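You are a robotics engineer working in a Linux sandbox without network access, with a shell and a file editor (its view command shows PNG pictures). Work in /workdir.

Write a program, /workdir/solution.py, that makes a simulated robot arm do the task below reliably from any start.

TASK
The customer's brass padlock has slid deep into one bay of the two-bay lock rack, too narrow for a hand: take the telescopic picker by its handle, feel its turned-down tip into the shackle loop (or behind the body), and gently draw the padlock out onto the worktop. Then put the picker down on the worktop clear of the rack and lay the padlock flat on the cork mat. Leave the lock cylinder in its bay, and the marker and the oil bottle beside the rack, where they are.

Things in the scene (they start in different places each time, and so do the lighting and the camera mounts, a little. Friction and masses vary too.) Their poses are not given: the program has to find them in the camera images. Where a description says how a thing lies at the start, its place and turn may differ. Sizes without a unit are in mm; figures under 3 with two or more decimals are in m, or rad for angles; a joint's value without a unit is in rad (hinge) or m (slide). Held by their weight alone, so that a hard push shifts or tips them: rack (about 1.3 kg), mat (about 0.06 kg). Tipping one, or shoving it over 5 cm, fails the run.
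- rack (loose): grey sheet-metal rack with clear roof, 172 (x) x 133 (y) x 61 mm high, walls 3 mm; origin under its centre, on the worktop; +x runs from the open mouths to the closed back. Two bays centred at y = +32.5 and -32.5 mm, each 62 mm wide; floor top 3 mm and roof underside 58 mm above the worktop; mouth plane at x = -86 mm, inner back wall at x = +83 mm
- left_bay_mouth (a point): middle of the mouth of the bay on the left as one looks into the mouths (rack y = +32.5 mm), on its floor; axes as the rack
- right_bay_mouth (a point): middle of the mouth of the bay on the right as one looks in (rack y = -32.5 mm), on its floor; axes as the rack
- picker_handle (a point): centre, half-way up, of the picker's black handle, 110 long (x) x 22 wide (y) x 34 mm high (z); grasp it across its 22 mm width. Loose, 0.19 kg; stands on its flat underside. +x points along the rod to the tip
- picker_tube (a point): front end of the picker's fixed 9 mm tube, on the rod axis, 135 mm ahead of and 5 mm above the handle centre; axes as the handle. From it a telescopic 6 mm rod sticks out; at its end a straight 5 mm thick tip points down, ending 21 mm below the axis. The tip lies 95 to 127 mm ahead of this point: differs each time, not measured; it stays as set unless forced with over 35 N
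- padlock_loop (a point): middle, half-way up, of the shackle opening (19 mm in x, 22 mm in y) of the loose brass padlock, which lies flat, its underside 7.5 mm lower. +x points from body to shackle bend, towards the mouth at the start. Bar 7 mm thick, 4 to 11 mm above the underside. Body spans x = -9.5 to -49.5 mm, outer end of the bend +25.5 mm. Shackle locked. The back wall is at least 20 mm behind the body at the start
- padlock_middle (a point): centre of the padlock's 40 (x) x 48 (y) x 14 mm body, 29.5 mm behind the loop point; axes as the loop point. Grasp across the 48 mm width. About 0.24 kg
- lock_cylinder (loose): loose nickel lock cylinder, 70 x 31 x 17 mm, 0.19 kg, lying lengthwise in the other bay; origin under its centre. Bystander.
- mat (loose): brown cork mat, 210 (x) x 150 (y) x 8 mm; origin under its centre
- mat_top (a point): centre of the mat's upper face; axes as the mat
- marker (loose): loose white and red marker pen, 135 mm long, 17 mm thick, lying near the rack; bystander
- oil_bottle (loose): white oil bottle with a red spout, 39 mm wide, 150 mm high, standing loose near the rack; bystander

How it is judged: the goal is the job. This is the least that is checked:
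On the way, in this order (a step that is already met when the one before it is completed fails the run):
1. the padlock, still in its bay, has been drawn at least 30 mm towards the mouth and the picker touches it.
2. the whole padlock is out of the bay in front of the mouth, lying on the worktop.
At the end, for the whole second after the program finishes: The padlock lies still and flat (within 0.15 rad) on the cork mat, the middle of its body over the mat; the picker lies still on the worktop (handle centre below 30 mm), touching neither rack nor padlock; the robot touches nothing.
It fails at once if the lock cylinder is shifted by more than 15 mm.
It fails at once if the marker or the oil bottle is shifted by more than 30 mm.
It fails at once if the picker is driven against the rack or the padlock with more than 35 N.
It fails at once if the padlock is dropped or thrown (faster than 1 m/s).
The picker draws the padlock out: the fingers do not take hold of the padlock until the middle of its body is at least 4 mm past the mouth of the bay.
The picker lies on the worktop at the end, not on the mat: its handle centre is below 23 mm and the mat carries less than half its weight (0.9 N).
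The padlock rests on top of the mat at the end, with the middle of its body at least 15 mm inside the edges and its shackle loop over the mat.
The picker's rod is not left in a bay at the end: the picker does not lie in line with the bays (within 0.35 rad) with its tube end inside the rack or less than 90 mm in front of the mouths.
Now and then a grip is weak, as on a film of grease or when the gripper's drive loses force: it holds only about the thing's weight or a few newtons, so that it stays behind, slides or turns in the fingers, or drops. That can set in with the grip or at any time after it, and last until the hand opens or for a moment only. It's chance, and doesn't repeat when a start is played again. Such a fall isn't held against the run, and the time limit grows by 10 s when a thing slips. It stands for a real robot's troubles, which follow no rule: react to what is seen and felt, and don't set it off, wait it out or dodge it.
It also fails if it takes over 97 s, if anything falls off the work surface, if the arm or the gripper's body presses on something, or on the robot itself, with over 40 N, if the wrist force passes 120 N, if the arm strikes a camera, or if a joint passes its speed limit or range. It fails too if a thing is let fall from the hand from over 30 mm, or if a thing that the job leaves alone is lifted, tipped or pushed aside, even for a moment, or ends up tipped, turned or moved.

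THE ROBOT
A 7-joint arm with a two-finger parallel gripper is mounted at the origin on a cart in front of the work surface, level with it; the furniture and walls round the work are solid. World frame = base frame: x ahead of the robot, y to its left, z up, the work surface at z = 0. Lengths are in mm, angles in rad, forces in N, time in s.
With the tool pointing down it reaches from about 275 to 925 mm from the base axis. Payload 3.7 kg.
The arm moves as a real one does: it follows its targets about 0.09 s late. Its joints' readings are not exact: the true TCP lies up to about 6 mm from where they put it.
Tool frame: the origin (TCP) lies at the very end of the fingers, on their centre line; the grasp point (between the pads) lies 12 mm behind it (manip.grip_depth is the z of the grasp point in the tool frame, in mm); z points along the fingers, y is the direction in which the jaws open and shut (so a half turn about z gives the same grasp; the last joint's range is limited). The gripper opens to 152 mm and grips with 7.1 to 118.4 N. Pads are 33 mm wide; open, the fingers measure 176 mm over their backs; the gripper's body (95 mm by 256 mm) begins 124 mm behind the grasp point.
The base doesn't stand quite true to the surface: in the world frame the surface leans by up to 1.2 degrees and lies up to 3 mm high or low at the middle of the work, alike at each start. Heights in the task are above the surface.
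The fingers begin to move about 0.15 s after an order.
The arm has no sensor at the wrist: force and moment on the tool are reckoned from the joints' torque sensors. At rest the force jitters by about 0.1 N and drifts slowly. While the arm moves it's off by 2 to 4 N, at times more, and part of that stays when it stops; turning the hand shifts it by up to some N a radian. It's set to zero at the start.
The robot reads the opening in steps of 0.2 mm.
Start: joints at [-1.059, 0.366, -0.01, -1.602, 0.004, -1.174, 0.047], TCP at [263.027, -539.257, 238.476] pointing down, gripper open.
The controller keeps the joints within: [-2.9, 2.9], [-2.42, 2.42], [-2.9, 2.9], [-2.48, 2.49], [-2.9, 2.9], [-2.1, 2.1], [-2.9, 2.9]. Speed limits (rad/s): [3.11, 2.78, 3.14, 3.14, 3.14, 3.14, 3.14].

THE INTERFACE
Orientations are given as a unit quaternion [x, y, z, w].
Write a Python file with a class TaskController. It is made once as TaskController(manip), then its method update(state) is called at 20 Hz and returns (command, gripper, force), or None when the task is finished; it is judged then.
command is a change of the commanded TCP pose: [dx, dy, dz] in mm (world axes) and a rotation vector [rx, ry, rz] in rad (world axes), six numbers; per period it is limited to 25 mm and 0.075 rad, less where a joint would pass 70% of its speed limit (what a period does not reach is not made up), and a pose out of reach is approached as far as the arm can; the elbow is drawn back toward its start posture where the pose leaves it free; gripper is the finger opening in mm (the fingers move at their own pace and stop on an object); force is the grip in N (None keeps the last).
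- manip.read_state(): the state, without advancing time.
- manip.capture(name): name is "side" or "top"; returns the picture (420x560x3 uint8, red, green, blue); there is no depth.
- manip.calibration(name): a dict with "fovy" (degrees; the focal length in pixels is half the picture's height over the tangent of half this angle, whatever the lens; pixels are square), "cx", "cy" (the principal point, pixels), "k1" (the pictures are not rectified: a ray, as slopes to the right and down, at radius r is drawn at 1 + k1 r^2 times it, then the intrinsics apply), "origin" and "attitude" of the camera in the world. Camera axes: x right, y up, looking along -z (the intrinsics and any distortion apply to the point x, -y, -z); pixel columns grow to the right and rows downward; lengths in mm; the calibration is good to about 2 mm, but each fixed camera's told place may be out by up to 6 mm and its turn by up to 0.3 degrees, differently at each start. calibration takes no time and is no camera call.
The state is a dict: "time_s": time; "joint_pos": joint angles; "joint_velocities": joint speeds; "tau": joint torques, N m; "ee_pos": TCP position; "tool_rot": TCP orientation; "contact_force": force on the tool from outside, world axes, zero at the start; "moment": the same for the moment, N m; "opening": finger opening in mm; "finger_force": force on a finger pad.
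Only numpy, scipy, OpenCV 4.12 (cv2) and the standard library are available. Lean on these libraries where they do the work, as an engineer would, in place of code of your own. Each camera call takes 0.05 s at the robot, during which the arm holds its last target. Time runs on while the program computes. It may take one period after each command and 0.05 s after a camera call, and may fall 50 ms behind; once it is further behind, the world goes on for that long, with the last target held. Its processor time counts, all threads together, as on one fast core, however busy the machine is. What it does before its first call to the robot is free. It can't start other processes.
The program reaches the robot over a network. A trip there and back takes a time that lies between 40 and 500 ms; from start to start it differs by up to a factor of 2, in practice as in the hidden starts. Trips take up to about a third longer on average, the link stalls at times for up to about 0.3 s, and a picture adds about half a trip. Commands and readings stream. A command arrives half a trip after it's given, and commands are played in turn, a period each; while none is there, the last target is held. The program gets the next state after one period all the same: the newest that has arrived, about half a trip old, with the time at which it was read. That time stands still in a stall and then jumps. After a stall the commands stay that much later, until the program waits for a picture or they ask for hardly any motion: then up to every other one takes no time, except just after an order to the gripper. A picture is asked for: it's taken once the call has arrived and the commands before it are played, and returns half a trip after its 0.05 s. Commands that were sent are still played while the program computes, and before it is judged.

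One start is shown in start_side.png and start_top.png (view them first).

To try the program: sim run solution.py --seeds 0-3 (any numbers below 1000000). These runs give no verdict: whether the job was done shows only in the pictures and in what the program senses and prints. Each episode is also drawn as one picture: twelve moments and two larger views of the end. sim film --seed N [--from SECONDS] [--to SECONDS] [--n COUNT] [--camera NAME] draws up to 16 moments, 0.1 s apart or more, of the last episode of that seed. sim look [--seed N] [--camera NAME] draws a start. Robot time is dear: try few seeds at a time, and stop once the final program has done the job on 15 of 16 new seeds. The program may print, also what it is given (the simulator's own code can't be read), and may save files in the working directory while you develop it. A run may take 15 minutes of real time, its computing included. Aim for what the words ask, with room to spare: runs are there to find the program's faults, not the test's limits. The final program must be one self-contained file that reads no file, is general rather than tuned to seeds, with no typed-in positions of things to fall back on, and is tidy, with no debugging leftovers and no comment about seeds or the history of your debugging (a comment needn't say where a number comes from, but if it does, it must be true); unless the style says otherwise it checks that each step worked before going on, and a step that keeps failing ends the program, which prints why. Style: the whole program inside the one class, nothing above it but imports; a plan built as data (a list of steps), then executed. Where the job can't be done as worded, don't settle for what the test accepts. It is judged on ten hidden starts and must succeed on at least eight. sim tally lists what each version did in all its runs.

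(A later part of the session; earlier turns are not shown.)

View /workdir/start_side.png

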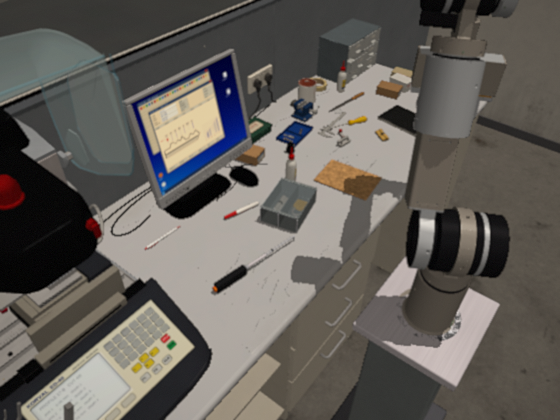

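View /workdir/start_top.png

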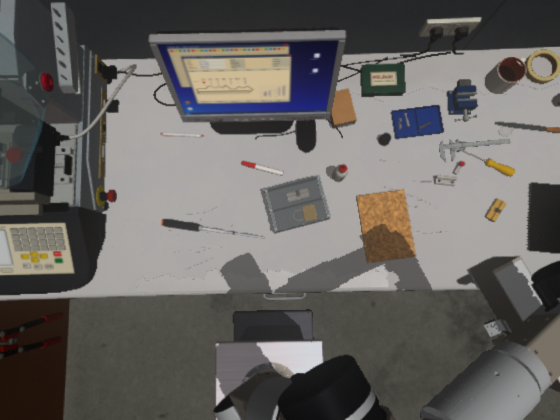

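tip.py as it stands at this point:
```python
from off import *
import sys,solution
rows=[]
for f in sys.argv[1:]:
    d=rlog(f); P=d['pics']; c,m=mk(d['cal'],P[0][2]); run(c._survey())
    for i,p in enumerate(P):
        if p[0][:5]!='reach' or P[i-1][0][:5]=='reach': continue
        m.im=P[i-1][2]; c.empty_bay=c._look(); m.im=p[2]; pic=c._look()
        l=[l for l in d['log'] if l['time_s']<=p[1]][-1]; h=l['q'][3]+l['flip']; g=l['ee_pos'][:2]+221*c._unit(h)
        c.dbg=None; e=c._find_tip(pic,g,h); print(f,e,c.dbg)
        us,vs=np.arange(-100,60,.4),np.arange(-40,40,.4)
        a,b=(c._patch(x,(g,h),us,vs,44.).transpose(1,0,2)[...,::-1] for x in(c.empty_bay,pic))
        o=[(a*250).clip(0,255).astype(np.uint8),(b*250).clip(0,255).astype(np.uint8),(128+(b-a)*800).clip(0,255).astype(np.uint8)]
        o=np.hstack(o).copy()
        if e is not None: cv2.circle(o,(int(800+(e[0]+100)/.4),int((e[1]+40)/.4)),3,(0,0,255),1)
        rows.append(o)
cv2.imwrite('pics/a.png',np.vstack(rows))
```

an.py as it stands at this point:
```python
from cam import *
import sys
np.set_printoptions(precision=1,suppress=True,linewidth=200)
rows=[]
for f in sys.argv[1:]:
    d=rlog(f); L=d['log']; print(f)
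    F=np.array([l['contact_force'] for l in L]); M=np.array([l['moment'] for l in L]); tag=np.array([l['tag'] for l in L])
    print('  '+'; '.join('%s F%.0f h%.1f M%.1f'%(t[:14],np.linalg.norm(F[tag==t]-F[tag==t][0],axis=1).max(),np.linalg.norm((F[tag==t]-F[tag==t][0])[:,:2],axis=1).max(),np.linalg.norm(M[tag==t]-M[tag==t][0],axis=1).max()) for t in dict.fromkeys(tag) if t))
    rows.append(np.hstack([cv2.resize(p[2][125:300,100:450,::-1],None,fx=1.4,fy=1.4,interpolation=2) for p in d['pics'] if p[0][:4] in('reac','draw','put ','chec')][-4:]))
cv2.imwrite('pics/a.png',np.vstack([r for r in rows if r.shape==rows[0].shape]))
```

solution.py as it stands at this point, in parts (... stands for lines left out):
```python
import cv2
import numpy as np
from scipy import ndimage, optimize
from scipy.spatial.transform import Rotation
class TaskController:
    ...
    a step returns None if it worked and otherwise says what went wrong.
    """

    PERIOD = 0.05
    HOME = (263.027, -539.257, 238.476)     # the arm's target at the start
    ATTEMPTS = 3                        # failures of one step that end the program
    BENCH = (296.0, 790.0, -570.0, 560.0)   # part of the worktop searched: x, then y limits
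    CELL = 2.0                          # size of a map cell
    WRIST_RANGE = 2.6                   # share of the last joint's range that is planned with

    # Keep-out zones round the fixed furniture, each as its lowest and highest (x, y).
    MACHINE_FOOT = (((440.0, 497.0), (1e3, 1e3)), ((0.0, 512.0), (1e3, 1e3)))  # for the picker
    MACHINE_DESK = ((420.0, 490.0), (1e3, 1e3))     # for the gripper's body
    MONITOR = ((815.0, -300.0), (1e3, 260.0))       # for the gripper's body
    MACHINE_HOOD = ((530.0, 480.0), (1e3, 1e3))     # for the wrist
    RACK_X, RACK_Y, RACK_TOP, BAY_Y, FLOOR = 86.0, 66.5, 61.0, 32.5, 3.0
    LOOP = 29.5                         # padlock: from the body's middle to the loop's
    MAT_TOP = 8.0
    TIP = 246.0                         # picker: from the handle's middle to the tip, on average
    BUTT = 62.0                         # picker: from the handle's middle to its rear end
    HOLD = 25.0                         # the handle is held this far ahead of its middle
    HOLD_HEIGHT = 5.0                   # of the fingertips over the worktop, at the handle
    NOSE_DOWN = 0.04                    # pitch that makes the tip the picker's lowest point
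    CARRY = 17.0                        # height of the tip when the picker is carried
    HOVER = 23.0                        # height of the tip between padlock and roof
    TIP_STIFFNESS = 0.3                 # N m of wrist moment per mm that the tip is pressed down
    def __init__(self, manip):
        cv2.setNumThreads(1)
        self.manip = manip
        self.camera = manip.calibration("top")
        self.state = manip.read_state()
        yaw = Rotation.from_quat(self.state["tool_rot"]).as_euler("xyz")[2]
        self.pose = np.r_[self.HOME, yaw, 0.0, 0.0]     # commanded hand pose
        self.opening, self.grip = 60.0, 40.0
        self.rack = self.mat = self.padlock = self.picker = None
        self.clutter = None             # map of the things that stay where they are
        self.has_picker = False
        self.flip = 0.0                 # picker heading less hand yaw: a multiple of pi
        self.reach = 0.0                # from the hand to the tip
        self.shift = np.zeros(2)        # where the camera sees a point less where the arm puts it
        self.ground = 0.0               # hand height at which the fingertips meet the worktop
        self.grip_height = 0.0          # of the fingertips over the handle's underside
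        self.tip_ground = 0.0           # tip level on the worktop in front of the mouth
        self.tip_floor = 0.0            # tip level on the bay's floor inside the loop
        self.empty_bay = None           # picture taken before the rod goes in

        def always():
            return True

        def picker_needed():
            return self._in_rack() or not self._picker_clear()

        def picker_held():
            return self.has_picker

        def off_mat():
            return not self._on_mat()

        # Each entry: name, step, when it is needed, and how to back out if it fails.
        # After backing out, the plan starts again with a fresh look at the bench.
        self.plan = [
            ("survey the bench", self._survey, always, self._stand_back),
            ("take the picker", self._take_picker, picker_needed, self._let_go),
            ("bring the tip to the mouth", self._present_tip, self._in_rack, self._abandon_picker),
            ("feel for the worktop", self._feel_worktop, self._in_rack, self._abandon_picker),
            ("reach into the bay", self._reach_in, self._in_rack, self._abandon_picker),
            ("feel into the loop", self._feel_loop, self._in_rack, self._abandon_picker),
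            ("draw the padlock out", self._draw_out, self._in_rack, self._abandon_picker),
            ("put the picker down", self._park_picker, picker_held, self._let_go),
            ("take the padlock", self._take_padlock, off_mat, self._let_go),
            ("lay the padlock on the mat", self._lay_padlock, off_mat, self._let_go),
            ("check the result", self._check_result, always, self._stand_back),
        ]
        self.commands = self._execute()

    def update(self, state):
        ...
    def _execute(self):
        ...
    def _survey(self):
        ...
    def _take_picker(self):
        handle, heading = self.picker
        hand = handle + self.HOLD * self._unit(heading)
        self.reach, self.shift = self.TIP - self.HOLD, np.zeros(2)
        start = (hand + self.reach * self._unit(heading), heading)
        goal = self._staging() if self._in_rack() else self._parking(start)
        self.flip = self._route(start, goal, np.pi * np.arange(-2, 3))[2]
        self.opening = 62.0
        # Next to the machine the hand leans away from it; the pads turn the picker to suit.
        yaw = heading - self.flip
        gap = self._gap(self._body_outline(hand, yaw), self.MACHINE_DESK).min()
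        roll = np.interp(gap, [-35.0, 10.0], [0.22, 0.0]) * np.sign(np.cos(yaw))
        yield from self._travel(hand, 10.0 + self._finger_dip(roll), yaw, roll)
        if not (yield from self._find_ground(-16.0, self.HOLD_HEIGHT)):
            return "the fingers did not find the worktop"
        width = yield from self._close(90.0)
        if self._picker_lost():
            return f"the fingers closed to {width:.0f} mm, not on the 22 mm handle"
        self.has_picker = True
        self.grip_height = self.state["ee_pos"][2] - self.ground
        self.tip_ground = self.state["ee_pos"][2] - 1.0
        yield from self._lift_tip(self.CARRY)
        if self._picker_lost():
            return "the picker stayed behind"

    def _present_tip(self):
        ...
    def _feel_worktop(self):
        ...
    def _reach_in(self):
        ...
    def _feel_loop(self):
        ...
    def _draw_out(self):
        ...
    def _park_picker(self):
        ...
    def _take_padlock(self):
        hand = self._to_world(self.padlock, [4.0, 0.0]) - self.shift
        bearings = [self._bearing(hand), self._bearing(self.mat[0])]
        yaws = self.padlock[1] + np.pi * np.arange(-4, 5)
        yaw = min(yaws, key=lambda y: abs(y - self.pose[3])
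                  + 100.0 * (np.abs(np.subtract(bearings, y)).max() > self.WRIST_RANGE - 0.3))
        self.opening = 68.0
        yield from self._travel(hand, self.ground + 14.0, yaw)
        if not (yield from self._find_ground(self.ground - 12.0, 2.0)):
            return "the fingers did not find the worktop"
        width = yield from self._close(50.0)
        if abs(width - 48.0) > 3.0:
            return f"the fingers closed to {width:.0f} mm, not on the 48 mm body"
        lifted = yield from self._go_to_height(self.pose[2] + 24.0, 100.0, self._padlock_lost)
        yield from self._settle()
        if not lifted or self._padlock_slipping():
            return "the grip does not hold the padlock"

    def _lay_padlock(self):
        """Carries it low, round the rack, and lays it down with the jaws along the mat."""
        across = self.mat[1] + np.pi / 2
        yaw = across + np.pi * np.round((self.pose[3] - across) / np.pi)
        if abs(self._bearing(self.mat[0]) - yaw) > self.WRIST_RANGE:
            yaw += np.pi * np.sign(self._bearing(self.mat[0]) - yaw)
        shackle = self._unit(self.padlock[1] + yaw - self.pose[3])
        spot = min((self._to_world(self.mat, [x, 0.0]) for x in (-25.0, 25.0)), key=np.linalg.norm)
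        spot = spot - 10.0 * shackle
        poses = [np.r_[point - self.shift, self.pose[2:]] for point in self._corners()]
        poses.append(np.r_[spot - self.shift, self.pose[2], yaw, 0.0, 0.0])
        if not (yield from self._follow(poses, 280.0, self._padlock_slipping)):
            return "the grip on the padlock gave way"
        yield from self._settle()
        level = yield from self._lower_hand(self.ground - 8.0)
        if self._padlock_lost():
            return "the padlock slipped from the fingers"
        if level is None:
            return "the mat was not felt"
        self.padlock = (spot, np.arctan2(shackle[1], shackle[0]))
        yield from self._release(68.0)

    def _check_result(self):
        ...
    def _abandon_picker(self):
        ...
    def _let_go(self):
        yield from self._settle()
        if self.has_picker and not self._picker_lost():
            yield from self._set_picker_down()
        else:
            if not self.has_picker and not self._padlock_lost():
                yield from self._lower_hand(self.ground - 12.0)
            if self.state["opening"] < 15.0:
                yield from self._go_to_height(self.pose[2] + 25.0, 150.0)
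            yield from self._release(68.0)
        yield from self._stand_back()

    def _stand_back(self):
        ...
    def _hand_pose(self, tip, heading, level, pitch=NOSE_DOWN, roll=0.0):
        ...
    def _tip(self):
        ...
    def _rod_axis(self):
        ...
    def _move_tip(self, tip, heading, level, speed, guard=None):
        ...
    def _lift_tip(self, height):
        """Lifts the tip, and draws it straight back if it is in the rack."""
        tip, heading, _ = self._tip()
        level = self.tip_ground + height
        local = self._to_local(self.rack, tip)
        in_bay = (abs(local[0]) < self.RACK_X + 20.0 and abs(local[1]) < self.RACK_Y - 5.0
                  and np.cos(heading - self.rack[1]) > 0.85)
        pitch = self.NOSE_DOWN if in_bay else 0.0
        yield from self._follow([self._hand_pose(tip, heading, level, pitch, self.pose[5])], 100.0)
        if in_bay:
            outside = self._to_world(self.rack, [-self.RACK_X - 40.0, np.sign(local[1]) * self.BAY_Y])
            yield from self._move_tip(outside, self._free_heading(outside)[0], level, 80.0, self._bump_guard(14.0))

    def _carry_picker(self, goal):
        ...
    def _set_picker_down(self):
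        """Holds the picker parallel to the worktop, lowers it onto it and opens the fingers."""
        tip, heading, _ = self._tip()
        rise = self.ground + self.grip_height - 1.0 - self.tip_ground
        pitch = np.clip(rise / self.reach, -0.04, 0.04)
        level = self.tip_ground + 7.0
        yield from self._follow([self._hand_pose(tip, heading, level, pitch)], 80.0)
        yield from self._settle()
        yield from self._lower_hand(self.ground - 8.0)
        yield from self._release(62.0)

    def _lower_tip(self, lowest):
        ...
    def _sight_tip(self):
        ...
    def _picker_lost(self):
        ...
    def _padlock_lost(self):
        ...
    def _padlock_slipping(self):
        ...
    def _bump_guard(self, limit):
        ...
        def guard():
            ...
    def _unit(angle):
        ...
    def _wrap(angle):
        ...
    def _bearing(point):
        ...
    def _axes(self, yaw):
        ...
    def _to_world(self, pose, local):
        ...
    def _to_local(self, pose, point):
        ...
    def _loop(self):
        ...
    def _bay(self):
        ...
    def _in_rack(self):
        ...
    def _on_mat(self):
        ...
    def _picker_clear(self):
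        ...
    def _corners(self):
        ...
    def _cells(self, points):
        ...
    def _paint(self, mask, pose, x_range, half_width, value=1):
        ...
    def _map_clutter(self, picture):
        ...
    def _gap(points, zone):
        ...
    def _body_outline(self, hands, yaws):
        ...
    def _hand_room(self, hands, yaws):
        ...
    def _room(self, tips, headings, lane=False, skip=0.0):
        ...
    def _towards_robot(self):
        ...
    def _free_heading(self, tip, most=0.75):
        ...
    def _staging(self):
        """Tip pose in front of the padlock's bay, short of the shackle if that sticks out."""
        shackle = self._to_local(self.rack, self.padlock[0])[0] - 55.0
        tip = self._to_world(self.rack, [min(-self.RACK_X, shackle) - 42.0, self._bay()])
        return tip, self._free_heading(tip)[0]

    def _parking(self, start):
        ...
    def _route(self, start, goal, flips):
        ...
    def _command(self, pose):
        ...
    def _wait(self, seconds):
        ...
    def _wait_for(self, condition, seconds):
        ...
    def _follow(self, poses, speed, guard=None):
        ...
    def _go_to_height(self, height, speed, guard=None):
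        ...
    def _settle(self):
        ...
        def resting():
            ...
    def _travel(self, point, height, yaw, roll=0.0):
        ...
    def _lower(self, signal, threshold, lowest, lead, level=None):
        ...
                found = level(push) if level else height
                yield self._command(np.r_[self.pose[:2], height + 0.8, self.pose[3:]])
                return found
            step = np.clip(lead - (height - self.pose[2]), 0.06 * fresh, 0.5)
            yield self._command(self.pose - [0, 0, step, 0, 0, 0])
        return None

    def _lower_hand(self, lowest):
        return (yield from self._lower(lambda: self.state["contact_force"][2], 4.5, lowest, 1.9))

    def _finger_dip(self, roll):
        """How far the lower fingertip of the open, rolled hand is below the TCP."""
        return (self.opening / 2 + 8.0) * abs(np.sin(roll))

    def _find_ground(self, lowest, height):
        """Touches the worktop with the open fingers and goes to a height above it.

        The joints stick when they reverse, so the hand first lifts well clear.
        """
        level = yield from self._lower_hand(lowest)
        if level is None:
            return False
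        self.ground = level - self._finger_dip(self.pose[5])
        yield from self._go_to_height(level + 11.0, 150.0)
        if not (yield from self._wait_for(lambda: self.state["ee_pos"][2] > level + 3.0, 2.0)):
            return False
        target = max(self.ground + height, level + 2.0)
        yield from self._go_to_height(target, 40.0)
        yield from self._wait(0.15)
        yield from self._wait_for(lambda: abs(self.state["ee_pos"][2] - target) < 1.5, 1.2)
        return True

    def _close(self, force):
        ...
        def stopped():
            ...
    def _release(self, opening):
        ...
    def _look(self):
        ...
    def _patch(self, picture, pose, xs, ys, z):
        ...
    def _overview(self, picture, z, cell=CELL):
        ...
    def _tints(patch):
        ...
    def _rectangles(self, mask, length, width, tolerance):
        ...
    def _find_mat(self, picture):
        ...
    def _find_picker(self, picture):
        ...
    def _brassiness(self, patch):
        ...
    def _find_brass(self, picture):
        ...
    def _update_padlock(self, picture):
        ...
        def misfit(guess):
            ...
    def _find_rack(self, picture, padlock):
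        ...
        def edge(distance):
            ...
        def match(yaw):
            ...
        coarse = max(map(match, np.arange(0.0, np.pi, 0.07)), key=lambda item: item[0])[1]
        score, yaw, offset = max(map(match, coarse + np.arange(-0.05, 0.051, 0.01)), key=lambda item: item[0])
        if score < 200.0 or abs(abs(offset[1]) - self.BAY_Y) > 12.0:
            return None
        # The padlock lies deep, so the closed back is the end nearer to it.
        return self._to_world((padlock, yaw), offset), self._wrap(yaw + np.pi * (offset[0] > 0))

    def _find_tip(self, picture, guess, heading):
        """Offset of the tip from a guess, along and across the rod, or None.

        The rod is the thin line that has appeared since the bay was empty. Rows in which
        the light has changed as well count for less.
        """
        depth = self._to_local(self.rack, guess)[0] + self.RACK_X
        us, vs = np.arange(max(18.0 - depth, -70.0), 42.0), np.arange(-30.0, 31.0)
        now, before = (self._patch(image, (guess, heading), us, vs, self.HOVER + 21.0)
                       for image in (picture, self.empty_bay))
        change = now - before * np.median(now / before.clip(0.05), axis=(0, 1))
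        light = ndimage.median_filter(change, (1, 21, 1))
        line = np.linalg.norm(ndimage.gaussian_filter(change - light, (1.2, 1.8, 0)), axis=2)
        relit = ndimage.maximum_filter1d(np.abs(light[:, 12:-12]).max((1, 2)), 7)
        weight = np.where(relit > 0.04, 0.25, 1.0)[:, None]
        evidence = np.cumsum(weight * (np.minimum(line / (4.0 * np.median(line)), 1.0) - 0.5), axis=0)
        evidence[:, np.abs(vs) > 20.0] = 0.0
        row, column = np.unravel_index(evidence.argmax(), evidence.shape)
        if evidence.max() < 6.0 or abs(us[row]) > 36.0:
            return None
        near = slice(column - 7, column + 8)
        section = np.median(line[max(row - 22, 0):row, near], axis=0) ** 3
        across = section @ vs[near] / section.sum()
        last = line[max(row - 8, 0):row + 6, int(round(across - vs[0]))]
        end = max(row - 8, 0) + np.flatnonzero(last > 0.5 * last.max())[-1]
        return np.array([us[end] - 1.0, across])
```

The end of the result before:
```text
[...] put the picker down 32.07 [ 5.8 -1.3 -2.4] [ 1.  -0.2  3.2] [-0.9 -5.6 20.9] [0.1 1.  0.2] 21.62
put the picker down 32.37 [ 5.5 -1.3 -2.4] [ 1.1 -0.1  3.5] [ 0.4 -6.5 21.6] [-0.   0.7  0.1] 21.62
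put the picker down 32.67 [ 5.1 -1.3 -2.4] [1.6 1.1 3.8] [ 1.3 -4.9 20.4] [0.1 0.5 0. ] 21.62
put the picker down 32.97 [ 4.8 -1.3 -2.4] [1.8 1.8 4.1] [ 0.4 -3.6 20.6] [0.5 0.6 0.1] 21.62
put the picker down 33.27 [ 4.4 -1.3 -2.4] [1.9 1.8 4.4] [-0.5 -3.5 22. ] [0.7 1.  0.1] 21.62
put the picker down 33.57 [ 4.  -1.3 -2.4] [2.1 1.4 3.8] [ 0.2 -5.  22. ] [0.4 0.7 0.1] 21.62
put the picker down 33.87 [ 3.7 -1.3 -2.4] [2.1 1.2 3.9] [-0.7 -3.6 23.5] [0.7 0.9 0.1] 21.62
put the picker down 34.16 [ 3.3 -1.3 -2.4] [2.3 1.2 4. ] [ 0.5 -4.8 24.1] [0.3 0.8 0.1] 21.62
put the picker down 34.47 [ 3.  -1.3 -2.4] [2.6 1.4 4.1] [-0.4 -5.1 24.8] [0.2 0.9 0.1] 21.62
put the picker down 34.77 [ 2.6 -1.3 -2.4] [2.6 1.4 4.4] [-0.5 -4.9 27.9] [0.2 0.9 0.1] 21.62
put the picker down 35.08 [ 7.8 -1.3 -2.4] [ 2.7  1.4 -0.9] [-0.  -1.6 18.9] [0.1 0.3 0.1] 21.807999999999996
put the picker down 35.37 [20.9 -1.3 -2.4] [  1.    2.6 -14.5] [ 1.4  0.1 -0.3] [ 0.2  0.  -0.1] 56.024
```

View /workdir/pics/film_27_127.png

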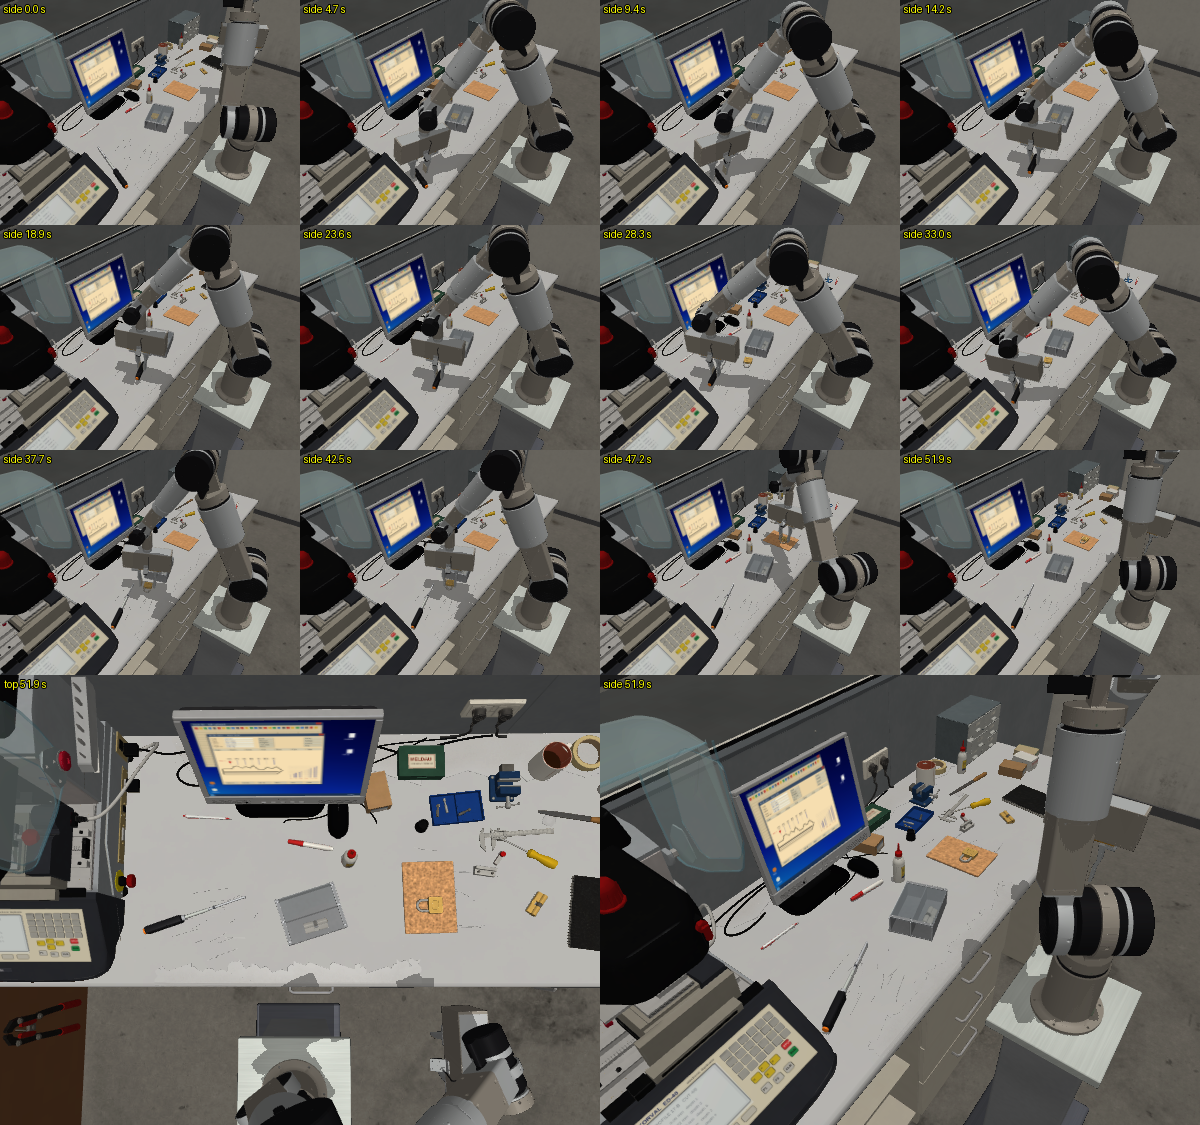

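```bash
cd /workdir; python3 - <<'E'
s=open('/workdir/solution.py').read()
def rep(a,b,n=1):
    global s
    assert s.count(a)==n,(a,s.count(a))
    s=s.replace(a,b)
a=s.index("    def _find_tip")
s=s[:a]+'''    def _find_tip(self, picture, guess, heading):
        """Offset of the tip from a guess, along and across the rod, or None.

        A thin bar of one colour is fitted to what has changed since the bay was empty.
        Rows that are sunlit, or in which the light has changed, count for little.
        """
        depth = self._to_local(self.rack, guess)[0] + self.RACK_X
        us, vs = np.arange(max(18.0 - depth, -60.0), 48.0, 1.5), np.arange(-33.0, 33.1, 1.5)
        now, before = (self._patch(image, (guess, heading), us, vs, self.HOVER + 21.0)
                       for image in (picture, self.empty_bay))
        change = now - before * np.median(now / before.clip(0.05), axis=(0, 1))
        light = ndimage.median_filter(change, (1, 15, 1))
        change = (change - light).clip(-0.15, 0.15)
        behind = now - change
        floor = ndimage.median_filter(np.maximum(now, before)[:, 10:-10, 2], (1, 9)).max(1)
        relit = (np.abs(light[:, 10:-10]).max((1, 2)) > 0.04) | (floor > 1.15 * np.percentile(floor, 40))
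        weight = np.where(ndimage.binary_dilation(relit, iterations=2), 0.03, 1.0)[:, None, None]
        ends, lines = np.arange(-38.0, 38.1, 0.5), np.arange(-22.0, 22.1, 0.5)
        along = 1.0 / (1.0 + np.exp((us - ends[:, None] - 0.5) / 1.2))
        across = 0.85 * np.exp(-(vs - lines[:, None]) ** 2 / 16.0)

        def total(image, power):
            return along ** power @ (weight * image).transpose(2, 0, 1) @ across.T ** power

        colour = total(change, 1) + total(behind, 2)
        explained = (colour ** 2 / total(np.ones_like(change), 2)
                     - 2 * total(change * behind, 1) - total(behind ** 2, 2)).sum(0)
        end, line = np.unravel_index(explained.argmax(), explained.shape)
        nearby = np.abs(vs - lines[line]) < 9.0
        if explained.max() < 0.25 * (weight * change ** 2)[:, nearby].sum() or end in (0, len(ends) - 1):
            return None
        return np.array([ends[end], lines[line]])
'''
rep('''        return (yield from self._lower(lambda: self.state["contact_force"][2], 4.5, lowest, 1.9))
''','''        """Lowers the hand until it, or what it holds, stands on something; gives its height then."""
        if self.state["contact_force"][2] > 10.0:
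            return self.state["ee_pos"][2]
        return (yield from self._lower(lambda: self.state["contact_force"][2], 4.5, lowest, 1.9))
''')
rep("level = self.tip_ground + 7.0","level = self.tip_ground + 11.0")
open('/workdir/solution.py','w').write(s)
E
cp solution.py /tmp/s.py; sed -i 's/^        if explained.max() < 0.25/        self.dbg=(explained.max()\/(weight * change ** 2)[:, nearby].sum(),(weight<1).sum())\n&/' solution.py; python3 tip.py keep/r_*; cp /tmp/s.py solution.py; cp pics/a.png pics/b.png; python3 off.py | tail -3
```

View /workdir/pics/b.png

```text
keep/r_36658.pkl [ 14. -15.] (np.float64(0.7508348970585691), np.int64(28))
keep/r_36658.pkl [  9.  -14.5] (np.float64(0.6778660337326162), np.int64(28))
keep/r_36658.pkl [  9. -14.] (np.float64(0.6401708922211214), np.int64(28))
keep/r_39102.pkl [ 9.5 -1.5] (np.float64(0.7030196887866869), np.int64(0))
keep/r_39189.pkl [18.5 -8. ] (np.float64(0.6319947231620745), np.int64(0))
keep/r_39211.pkl [-3.  0.] (np.float64(0.9296037474863925), np.int64(0))
in [6. 2.] in2 [-1.   2.5] ltouch [-1.5  1. ] True [-88.42 -30.59] 0.038439337219542846
in [-3.5 -2. ] in2 [-4. -2.] ltouch [-6. -6.] True [-89.   -38.08] 0.09351927884088962
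in [ 3.5 -2. ] in2 [ 3.5 -2. ] ltouch [ 2.5 -4.5] True [-88.99 -30.95] 0.03178462888180178
```

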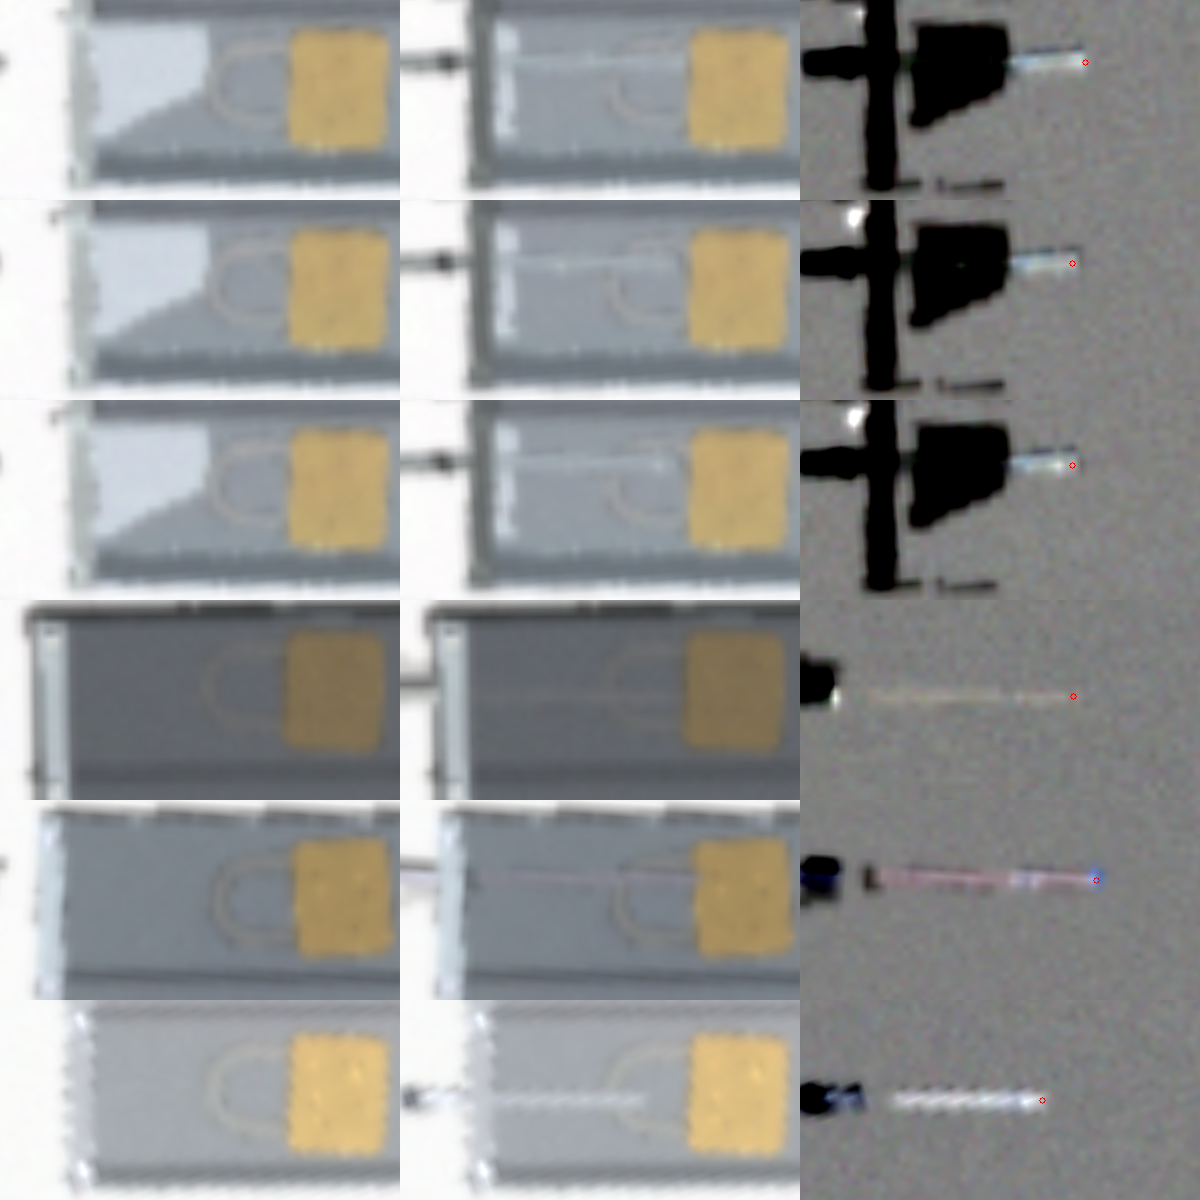

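```bash
cd /workdir; python3 - <<'E'
s=open('/workdir/solution.py').read()
def rep(a,b,n=1):
    global s
    assert s.count(a)==n,(a,s.count(a))
    s=s.replace(a,b)
rep("self.reach, self.shift = self.TIP - self.HOLD, np.zeros(2)","self.reach = self.TIP - self.HOLD")
rep("        self.opening = 62.0\n","        self.opening = 76.0\n")
rep("self._travel(hand, 10.0 +","self._travel(hand - self.shift, 10.0 +")
rep("self._find_ground(-16.0, self.HOLD_HEIGHT)","self._find_ground(self.HOLD_HEIGHT)")
rep("self._find_ground(self.ground - 12.0, 2.0)","self._find_ground(2.0)")
rep("def _find_ground(self, lowest, height)","def _find_ground(self, height)")
rep("self._lower_hand(lowest)","self._lower_hand()")
rep("self._lower_hand(self.ground - 8.0)","self._lower_hand()",2)
rep("self._lower_hand(self.ground - 12.0)","self._lower_hand()")
rep("def _lower_hand(self, lowest)","def _lower_hand(self)")
rep("4.5, lowest, 1.9","4.5, self.LOWEST, 1.9")
rep("    CELL = 2.0 ","    LOWEST = -18.0                      # the worktop cannot be lower than this\n    CELL = 2.0 ")
rep("self.ground + 14.0, yaw","self.ground + 19.0, yaw")
rep("min(-self.RACK_X, shackle) - 42.0","min(-self.RACK_X, shackle) - 52.0")
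rep("np.arange(-38.0, 38.1, 0.5), np.arange(-22.0, 22.1, 0.5)","np.arange(-44.0, 44.1, 0.5), np.arange(-24.0, 24.1, 0.5)")
rep("-60.0), 48.0, 1.5)","-66.0), 54.0, 1.5)")
rep("[-self.RACK_X - 40.0, np.sign","[-self.RACK_X - 50.0, np.sign")
open('/workdir/solution.py','w').write(s)
E
cat > inject.py <<'E'

_B2=TaskController
class TaskController(_B2):
    # fault injection: (step prefix, seconds into the step, duration, opening)
    FAULTS={38993:[('reach into',1.2,.5,32)],38970:[('draw the',1.2,.5,32)],37602:[('lay the',.9,.5,62)],39126:[('bring the',.5,.5,32),('take the padlock',99,0,0)],
            39102:[('put the picker',.1,.5,32)],36635:[('feel into',1.5,.4,30)]}
    def update(s,st):
        r=super().update(st)
        if not hasattr(s,'seen'): s.seen={}
        s.seen.setdefault(s.tag,st['time_s'])
        for p,t,dur,o in s.FAULTS.get(int(s.camera['origin'][0]*100),[]):
            for k,t0 in s.seen.items():
                if r is not None and k.startswith(p) and t<=st['time_s']-t0<t+dur: r=(r[0],o,r[2])
        return r
E
rm logs/r_*; cat solution.py tail.py inject.py > dev.py; sim run dev.py --seeds 0,1,2,3,110 | grep -v "survey the bench   "; python3 an.py logs/r_*; cp logs/r_* keep/
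```

```text
seed 0: ran (68.89 s, 0.94 s of it while the program computed)
  peaks (forces smoothed over 0.04 s; joint_speed as a share of its limit): {'wrist_N': 43.61, 'joint_speed': 0.33}
  printed:
      8.6 + 8.4 take the picker              gnd -4.9 tipg -0.8 tipf 0.0 open 21.6 reach 221.0 shift [0. 0.] pad ([27.5, -30.7], 0.03)
     10.5 + 1.9 bring the tip to the mouth   gnd -4.9 tipg -0.8 tipf 0.0 open 21.6 reach 221.0 shift [0. 0.] pad ([27.5, -30.7], 0.03)
     14.5 + 4.0 feel for the worktop         gnd -4.9 tipg 0.2 tipf 0.0 open 21.6 reach 221.0 shift [0. 0.] pad ([27.5, -30.6], 0.03)
     15.8 + 1.3 reach into the bay           gnd -4.9 tipg 0.2 tipf 0.0 open 28.0 reach 221.0 shift [0. 0.] pad ([27.5, -30.6], 0.03)
    15.8 s: could not reach into the bay: the picker met something on the way in
     20.8 + 5.0 back:_abandon_picker         gnd -4.9 tipg 0.2 tipf 0.0 open 68.1 reach 221.0 shift [0. 0.] pad ([27.5, -30.6], 0.03)
     32.4 +11.3 take the picker              gnd -4.7 tipg -0.6 tipf 0.0 open 21.8 reach 221.0 shift [0. 0.] pad ([27.6, -30.6], 0.03)
     33.2 + 0.8 bring the tip to the mouth   gnd -4.7 tipg -0.6 tipf 0.0 open 21.8 reach 221.0 shift [0. 0.] pad ([27.6, -30.6], 0.03)
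     37.7 + 4.5 feel for the worktop         gnd -4.7 tipg -4.9 tipf 0.0 open 21.6 reach 221.0 shift [0. 0.] pad ([27.5, -30.6], 0.03)
     40.1 + 2.4 reach into the bay           gnd -4.7 tipg -4.9 tipf 0.0 open 21.6 reach 221.0 shift [0. 0.] pad ([27.5, -30.6], 0.03)
     42.9 + 2.8 feel into the loop           gnd -4.7 tipg -4.9 tipf 0.1 open 21.6 reach 221.0 shift [0. 0.] pad ([27.5, -30.6], 0.03)
     47.8 + 4.9 draw the padlock out         gnd -4.7 tipg -4.9 tipf 0.1 open 21.6 reach 221.0 shift [0. 0.] pad ([-144.4, -27.7], -0.1)
     52.3 + 4.5 put the picker down          gnd -4.7 tipg -4.9 tipf 0.1 open 62.0 reach 221.0 shift [0. 0.] pad ([-144.3, -27.7], -0.11)
     60.4 + 8.1 take the padlock             gnd -2.7 tipg -4.9 tipf 0.1 open 47.8 reach 221.0 shift [0. 0.] pad ([-144.3, -27.7], -0.11)
     65.0 + 4.7 lay the padlock on the mat   gnd -2.7 tipg -4.9 tipf 0.1 open 68.1 reach 221.0 shift [0. 0.] pad ([401.7, -79.9], 0.03)
     67.6 + 2.5 check the result             gnd -2.7 tipg -4.9 tipf 0.1 open 68.1 reach 221.0 shift [0. 0.] pad ([404.7, -77.7], 0.04)
    67.6 s: the padlock is on the mat and the picker is down.
    /workdir/logs/r_38993.pkl max j7 2.29
seed 1: ran (71.48 s, 0.74 s of it while the program computed)
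  peaks (forces smoothed over 0.04 s; joint_speed as a share of its limit): {'wrist_N': 40.0, 'joint_speed': 0.29}
  printed:
      9.6 + 9.4 take the picker              gnd -5.3 tipg -1.5 tipf 0.0 open 21.6 reach 221.0 shift [0. 0.] pad ([26.2, -33.6], -0.01)
     10.7 + 1.1 bring the tip to the mouth   gnd -5.3 tipg -1.5 tipf 0.0 open 21.6 reach 221.0 shift [0. 0.] pad ([26.2, -33.6], -0.01)
     14.9 + 4.3 feel for the worktop         gnd -5.3 tipg -0.2 tipf 0.0 open 21.6 reach 221.0 shift [0. 0.] pad ([26.2, -33.6], -0.01)
     17.2 + 2.3 reach into the bay           gnd -5.3 tipg -0.2 tipf 0.0 open 21.6 reach 217.5 shift [-4.3 -1.4] pad ([26.2, -33.6], -0.01)
     20.0 + 2.7 feel into the loop           gnd -5.3 tipg -0.2 tipf 5.1 open 21.6 reach 217.5 shift [-4.3 -1.4] pad ([26.2, -33.6], -0.01)
     21.6 + 1.6 draw the padlock out         gnd -5.3 tipg -0.2 tipf 5.1 open 28.0 reach 217.5 shift [-4.3 -1.4] pad ([26.2, -33.6], -0.01)
    21.6 s: could not draw the padlock out: the padlock jammed or the picker slipped
     27.0 + 5.4 back:_abandon_picker         gnd -5.3 tipg -0.2 tipf 5.1 open 62.0 reach 217.5 shift [-4.3 -1.4] pad ([26.2, -33.6], -0.01)
     36.2 + 8.9 take the picker              gnd -3.4 tipg 0.8 tipf 5.1 open 21.6 reach 221.0 shift [-4.3 -1.4] pad ([-32.0, -33.3], 0.0)
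     36.5 + 0.3 bring the tip to the mouth   gnd -3.4 tipg 0.8 tipf 5.1 open 21.6 reach 221.0 shift [-4.3 -1.4] pad ([-32.0, -33.3], 0.0)
     39.2 + 2.7 feel for the worktop         gnd -3.4 tipg 7.9 tipf 5.1 open 21.6 reach 221.0 shift [-4.3 -1.4] pad ([-79.9, -33.5], -0.01)
     41.6 + 2.3 reach into the bay           gnd -3.4 tipg 7.9 tipf 5.1 open 21.6 reach 217.5 shift [-4.3 -1.4] pad ([-79.9, -33.5], -0.01)
     46.6 + 5.1 feel into the loop           gnd -3.4 tipg 5.2 tipf 8.2 open 21.6 reach 217.5 shift [-4.3 -1.4] pad ([-79.9, -33.5], -0.01)
     49.5 + 2.9 draw the padlock out         gnd -3.4 tipg 5.2 tipf 8.2 open 21.6 reach 217.5 shift [-4.3 -1.4] pad ([-142.1, -30.8], -0.13)
     55.2 + 5.7 put the picker down          gnd -3.4 tipg 5.2 tipf 8.2 open 62.0 reach 217.5 shift [-4.3 -1.4] pad ([-142.1, -30.8], -0.13)
     62.6 + 7.4 take the padlock             gnd -1.2 tipg 5.2 tipf 8.2 open 47.6 reach 217.5 shift [-4.3 -1.4] pad ([-142.1, -30.8], -0.13)
     67.5 + 4.9 lay the padlock on the mat   gnd -1.2 tipg 5.2 tipf 8.2 open 67.9 reach 217.5 shift [-4.3 -1.4] pad ([216.0, -209.3], -0.37)
     70.1 + 2.6 check the result             gnd -1.2 tipg 5.2 tipf 8.2 open 68.1 reach 217.5 shift [-4.3 -1.4] pad ([219.9, -212.6], -0.35)
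    70.1 s: the padlock is on the mat and the picker is down.
    /workdir/logs/r_38970.pkl max j7 2.27
seed 2: stopped at 49.59 s: the force at the wrist passed 120 N (49.59 s, 1.07 s of it while the program computed)
  peaks (forces smoothed over 0.04 s; joint_speed as a share of its limit): {'wrist_N': 138.16, 'joint_speed': 0.32}
  printed:
      9.0 + 8.7 take the picker              gnd -2.8 tipg 1.0 tipf 0.0 open 21.6 reach 221.0 shift [0. 0.] pad ([21.3, -32.4], -0.08)
     11.9 + 2.9 bring the tip to the mouth   gnd -2.8 tipg 1.0 tipf 0.0 open 21.6 reach 221.0 shift [0. 0.] pad ([21.3, -32.4], -0.08)
     16.8 + 4.8 feel for the worktop         gnd -2.8 tipg 5.4 tipf 0.0 open 21.6 reach 221.0 shift [0. 0.] pad ([21.3, -32.4], -0.08)
     19.2 + 2.4 reach into the bay           gnd -2.8 tipg 5.4 tipf 0.0 open 21.6 reach 221.0 shift [ 1.  -0.1] pad ([21.3, -32.4], -0.08)
     22.0 + 2.8 feel into the loop           gnd -2.8 tipg 5.4 tipf 10.6 open 21.6 reach 221.0 shift [ 1.  -0.1] pad ([21.3, -32.4], -0.08)
     26.9 + 4.8 draw the padlock out         gnd -2.8 tipg 5.4 tipf 10.6 open 21.6 reach 221.0 shift [ 1.  -0.1] pad ([-139.4, -27.8], -0.1)
     34.4 + 7.5 put the picker down          gnd -2.8 tipg 5.4 tipf 10.6 open 62.0 reach 221.0 shift [ 1.  -0.1] pad ([-138.9, -27.9], -0.1)
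     42.4 + 8.1 take the padlock             gnd -1.1 tipg 5.4 tipf 10.6 open 47.8 reach 221.0 shift [ 1.  -0.1] pad ([-138.9, -27.9], -0.1)
     43.7 + 1.3 lay the padlock on the mat   gnd -1.1 tipg 5.4 tipf 10.6 open 48.5 reach 221.0 shift [ 1.  -0.1] pad ([-138.9, -27.9], -0.1)
    43.7 s: could not lay the padlock on the mat: the grip on the padlock gave way
     47.4 + 3.8 back:_let_go                 gnd -1.1 tipg 5.4 tipf 10.6 open 68.1 reach 221.0 shift [ 1.  -0.1] pad ([-138.9, -27.9], -0.1)
seed 3: stopped at 12.77 s: the force at the wrist passed 120 N (12.77 s, 0.59 s of it while the program computed)
  peaks (forces smoothed over 0.04 s; joint_speed as a share of its limit): {'wrist_N': 124.07, 'joint_speed': 0.26}
  printed:
      9.4 + 9.2 take the picker              gnd -6.8 tipg -2.9 tipf 0.0 open 21.6 reach 221.0 shift [0. 0.] pad ([32.0, -36.3], -0.07)
     10.3 + 0.9 bring the tip to the mouth   gnd -6.8 tipg -2.9 tipf 0.0 open 28.8 reach 221.0 shift [0. 0.] pad ([32.0, -36.3], -0.07)
    10.3 s: could not bring the tip to the mouth: the picker slipped from the fingers
seed 110: ran (46.23 s, 0.71 s of it while the program computed)
  peaks (forces smoothed over 0.04 s; joint_speed as a share of its limit): {'wrist_N': 33.38, 'joint_speed': 0.24}
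  printed:
      9.2 + 9.1 take the picker              gnd -5.7 tipg -2.0 tipf 0.0 open 22.0 reach 221.0 shift [0. 0.] pad ([21.9, 34.1], 0.04)
     10.2 + 1.0 bring the tip to the mouth   gnd -5.7 tipg -2.0 tipf 0.0 open 21.6 reach 221.0 shift [0. 0.] pad ([21.9, 34.1], 0.04)
     13.3 + 3.1 feel for the worktop         gnd -5.7 tipg 10.5 tipf 0.0 open 21.6 reach 221.0 shift [0. 0.] pad ([21.9, 34.1], 0.04)
     15.6 + 2.3 reach into the bay           gnd -5.7 tipg 10.5 tipf 0.0 open 21.6 reach 234.0 shift [-13.9  -1.4] pad ([21.9, 34.1], 0.04)
     18.8 + 3.2 feel into the loop           gnd -5.7 tipg 10.5 tipf 15.2 open 21.6 reach 234.0 shift [-13.9  -1.4] pad ([21.9, 34.1], 0.04)
     24.8 + 6.1 draw the padlock out         gnd -5.7 tipg 10.5 tipf 15.2 open 21.6 reach 234.0 shift [-13.9  -1.4] pad ([-145.8, 24.9], 0.12)
     27.9 + 3.0 put the picker down          gnd -5.7 tipg 10.5 tipf 15.2 open 62.0 reach 234.0 shift [-13.9  -1.4] pad ([-145.8, 24.8], 0.13)
     36.9 + 9.1 take the padlock             gnd -3.2 tipg 10.5 tipf 15.2 open 47.8 reach 234.0 shift [-13.9  -1.4] pad ([-145.8, 24.8], 0.13)
     41.9 + 5.0 lay the padlock on the mat   gnd -3.2 tipg 10.5 tipf 15.2 open 68.1 reach 234.0 shift [-13.9  -1.4] pad ([269.2, -107.1], -0.03)
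     44.8 + 2.9 check the result             gnd -3.2 tipg 10.5 tipf 15.2 open 68.1 reach 234.0 shift [-13.9  -1.4] pad ([271.5, -105.1], -0.01)
    44.8 s: the padlock is on the mat and the picker is down.
    /workdir/logs/r_36658.pkl max j7 1.83
seed 0 drawn, picture: /workdir/pics/film_32_0.png
seed 1 drawn, picture: /workdir/pics/film_32_1.png
seed 2 drawn, picture: /workdir/pics/film_32_2.png
seed 3 drawn, picture: /workdir/pics/film_32_3.png
seed 110 drawn, picture: /workdir/pics/film_32_110.png
5 run
logs/r_36658.pkl
  survey the ben F0 h0.0 M0.0; take the picke F38 h7.0 M2.8; bring the tip  F4 h3.9 M0.7; feel for the w F6 h3.3 M0.9; reach into the F3 h3.1 M0.4; feel into the  F3 h1.5 M0.5; draw the padlo F6 h3.2 M1.4; put the picker F12 h3.6 M1.9; take the padlo F34 h11.4 M1.7; lay the padloc F30 h7.7 M1.9; check the resu F5 h4.0 M0.7
logs/r_37602.pkl
  survey the ben F1 h0.7 M0.1; take the picke F41 h11.0 M1.8; bring the tip  F3 h3.0 M0.5; feel for the w F8 h3.4 M2.0; reach into the F2 h2.2 M0.2; feel into the  F4 h2.5 M0.5; draw the padlo F7 h4.8 M1.2; put the picker F20 h5.8 M0.7; take the padlo F40 h8.7 M0.8; lay the padloc F4 h4.1 M0.5; back:_let_go F4 h3.5 M0.4
logs/r_38970.pkl
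  survey the ben F1 h1.0 M0.1; take the picke F43 h12.4 M3.6; bring the tip  F5 h5.0 M0.5; feel for the w F8 h4.1 M1.9; reach into the F3 h2.4 M0.3; feel into the  F3 h2.6 M0.4; draw the padlo F7 h5.4 M2.4; back:_abandon_ F31 h6.8 M2.9; put the picker F29 h5.4 M1.6; take the padlo F42 h11.7 M2.1; lay the padloc F34 h10.0 M2.2; check the resu F6 h5.4 M0.4
logs/r_38993.pkl
  survey the ben F1 h0.4 M0.1; take the picke F47 h14.9 M3.8; bring the tip  F10 h10.1 M1.7; feel for the w F10 h3.5 M1.4; reach into the F3 h2.4 M0.4; back:_abandon_ F7 h5.3 M0.7; feel into the  F5 h2.2 M0.7; draw the padlo F8 h5.0 M1.8; put the picker F33 h3.9 M0.8; take the padlo F33 h6.3 M1.2; lay the padloc F17 h4.7 M0.7; check the resu F7 h6.5 M0.7
logs/r_39126.pkl
  survey the ben F0 h0.0 M0.0; take the picke F31 h9.3 M1.5; bring the tip  F5 h4.4 M0.5; back:_abandon_ F102 h20.2 M4.9
Traceback (most recent call last):
  File "/workdir/an.py", line 9, in <module>
    rows.append(np.hstack([cv2.resize(p[2][125:300,100:450,::-1],None,fx=1.4,fy=1.4,interpolation=2) for p in d['pics'] if p[0][:4] in('reac','draw','put ','chec')][-4:]))
                ~~~~~~~~~^^^^^^^^^^^^^^^^^^^^^^^^^^^^^^^^^^^^^^^^^^^^^^^^^^^^^^^^^^^^^^^^^^^^^^^^^^^^^^^^^^^^^^^^^^^^^^^^^^^^^^^^^^^^^^^^^^^^^^^^^^^^^^^^^^^^^^^^^^^^^^^^^
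ValueError: need at least one array to concatenate
```

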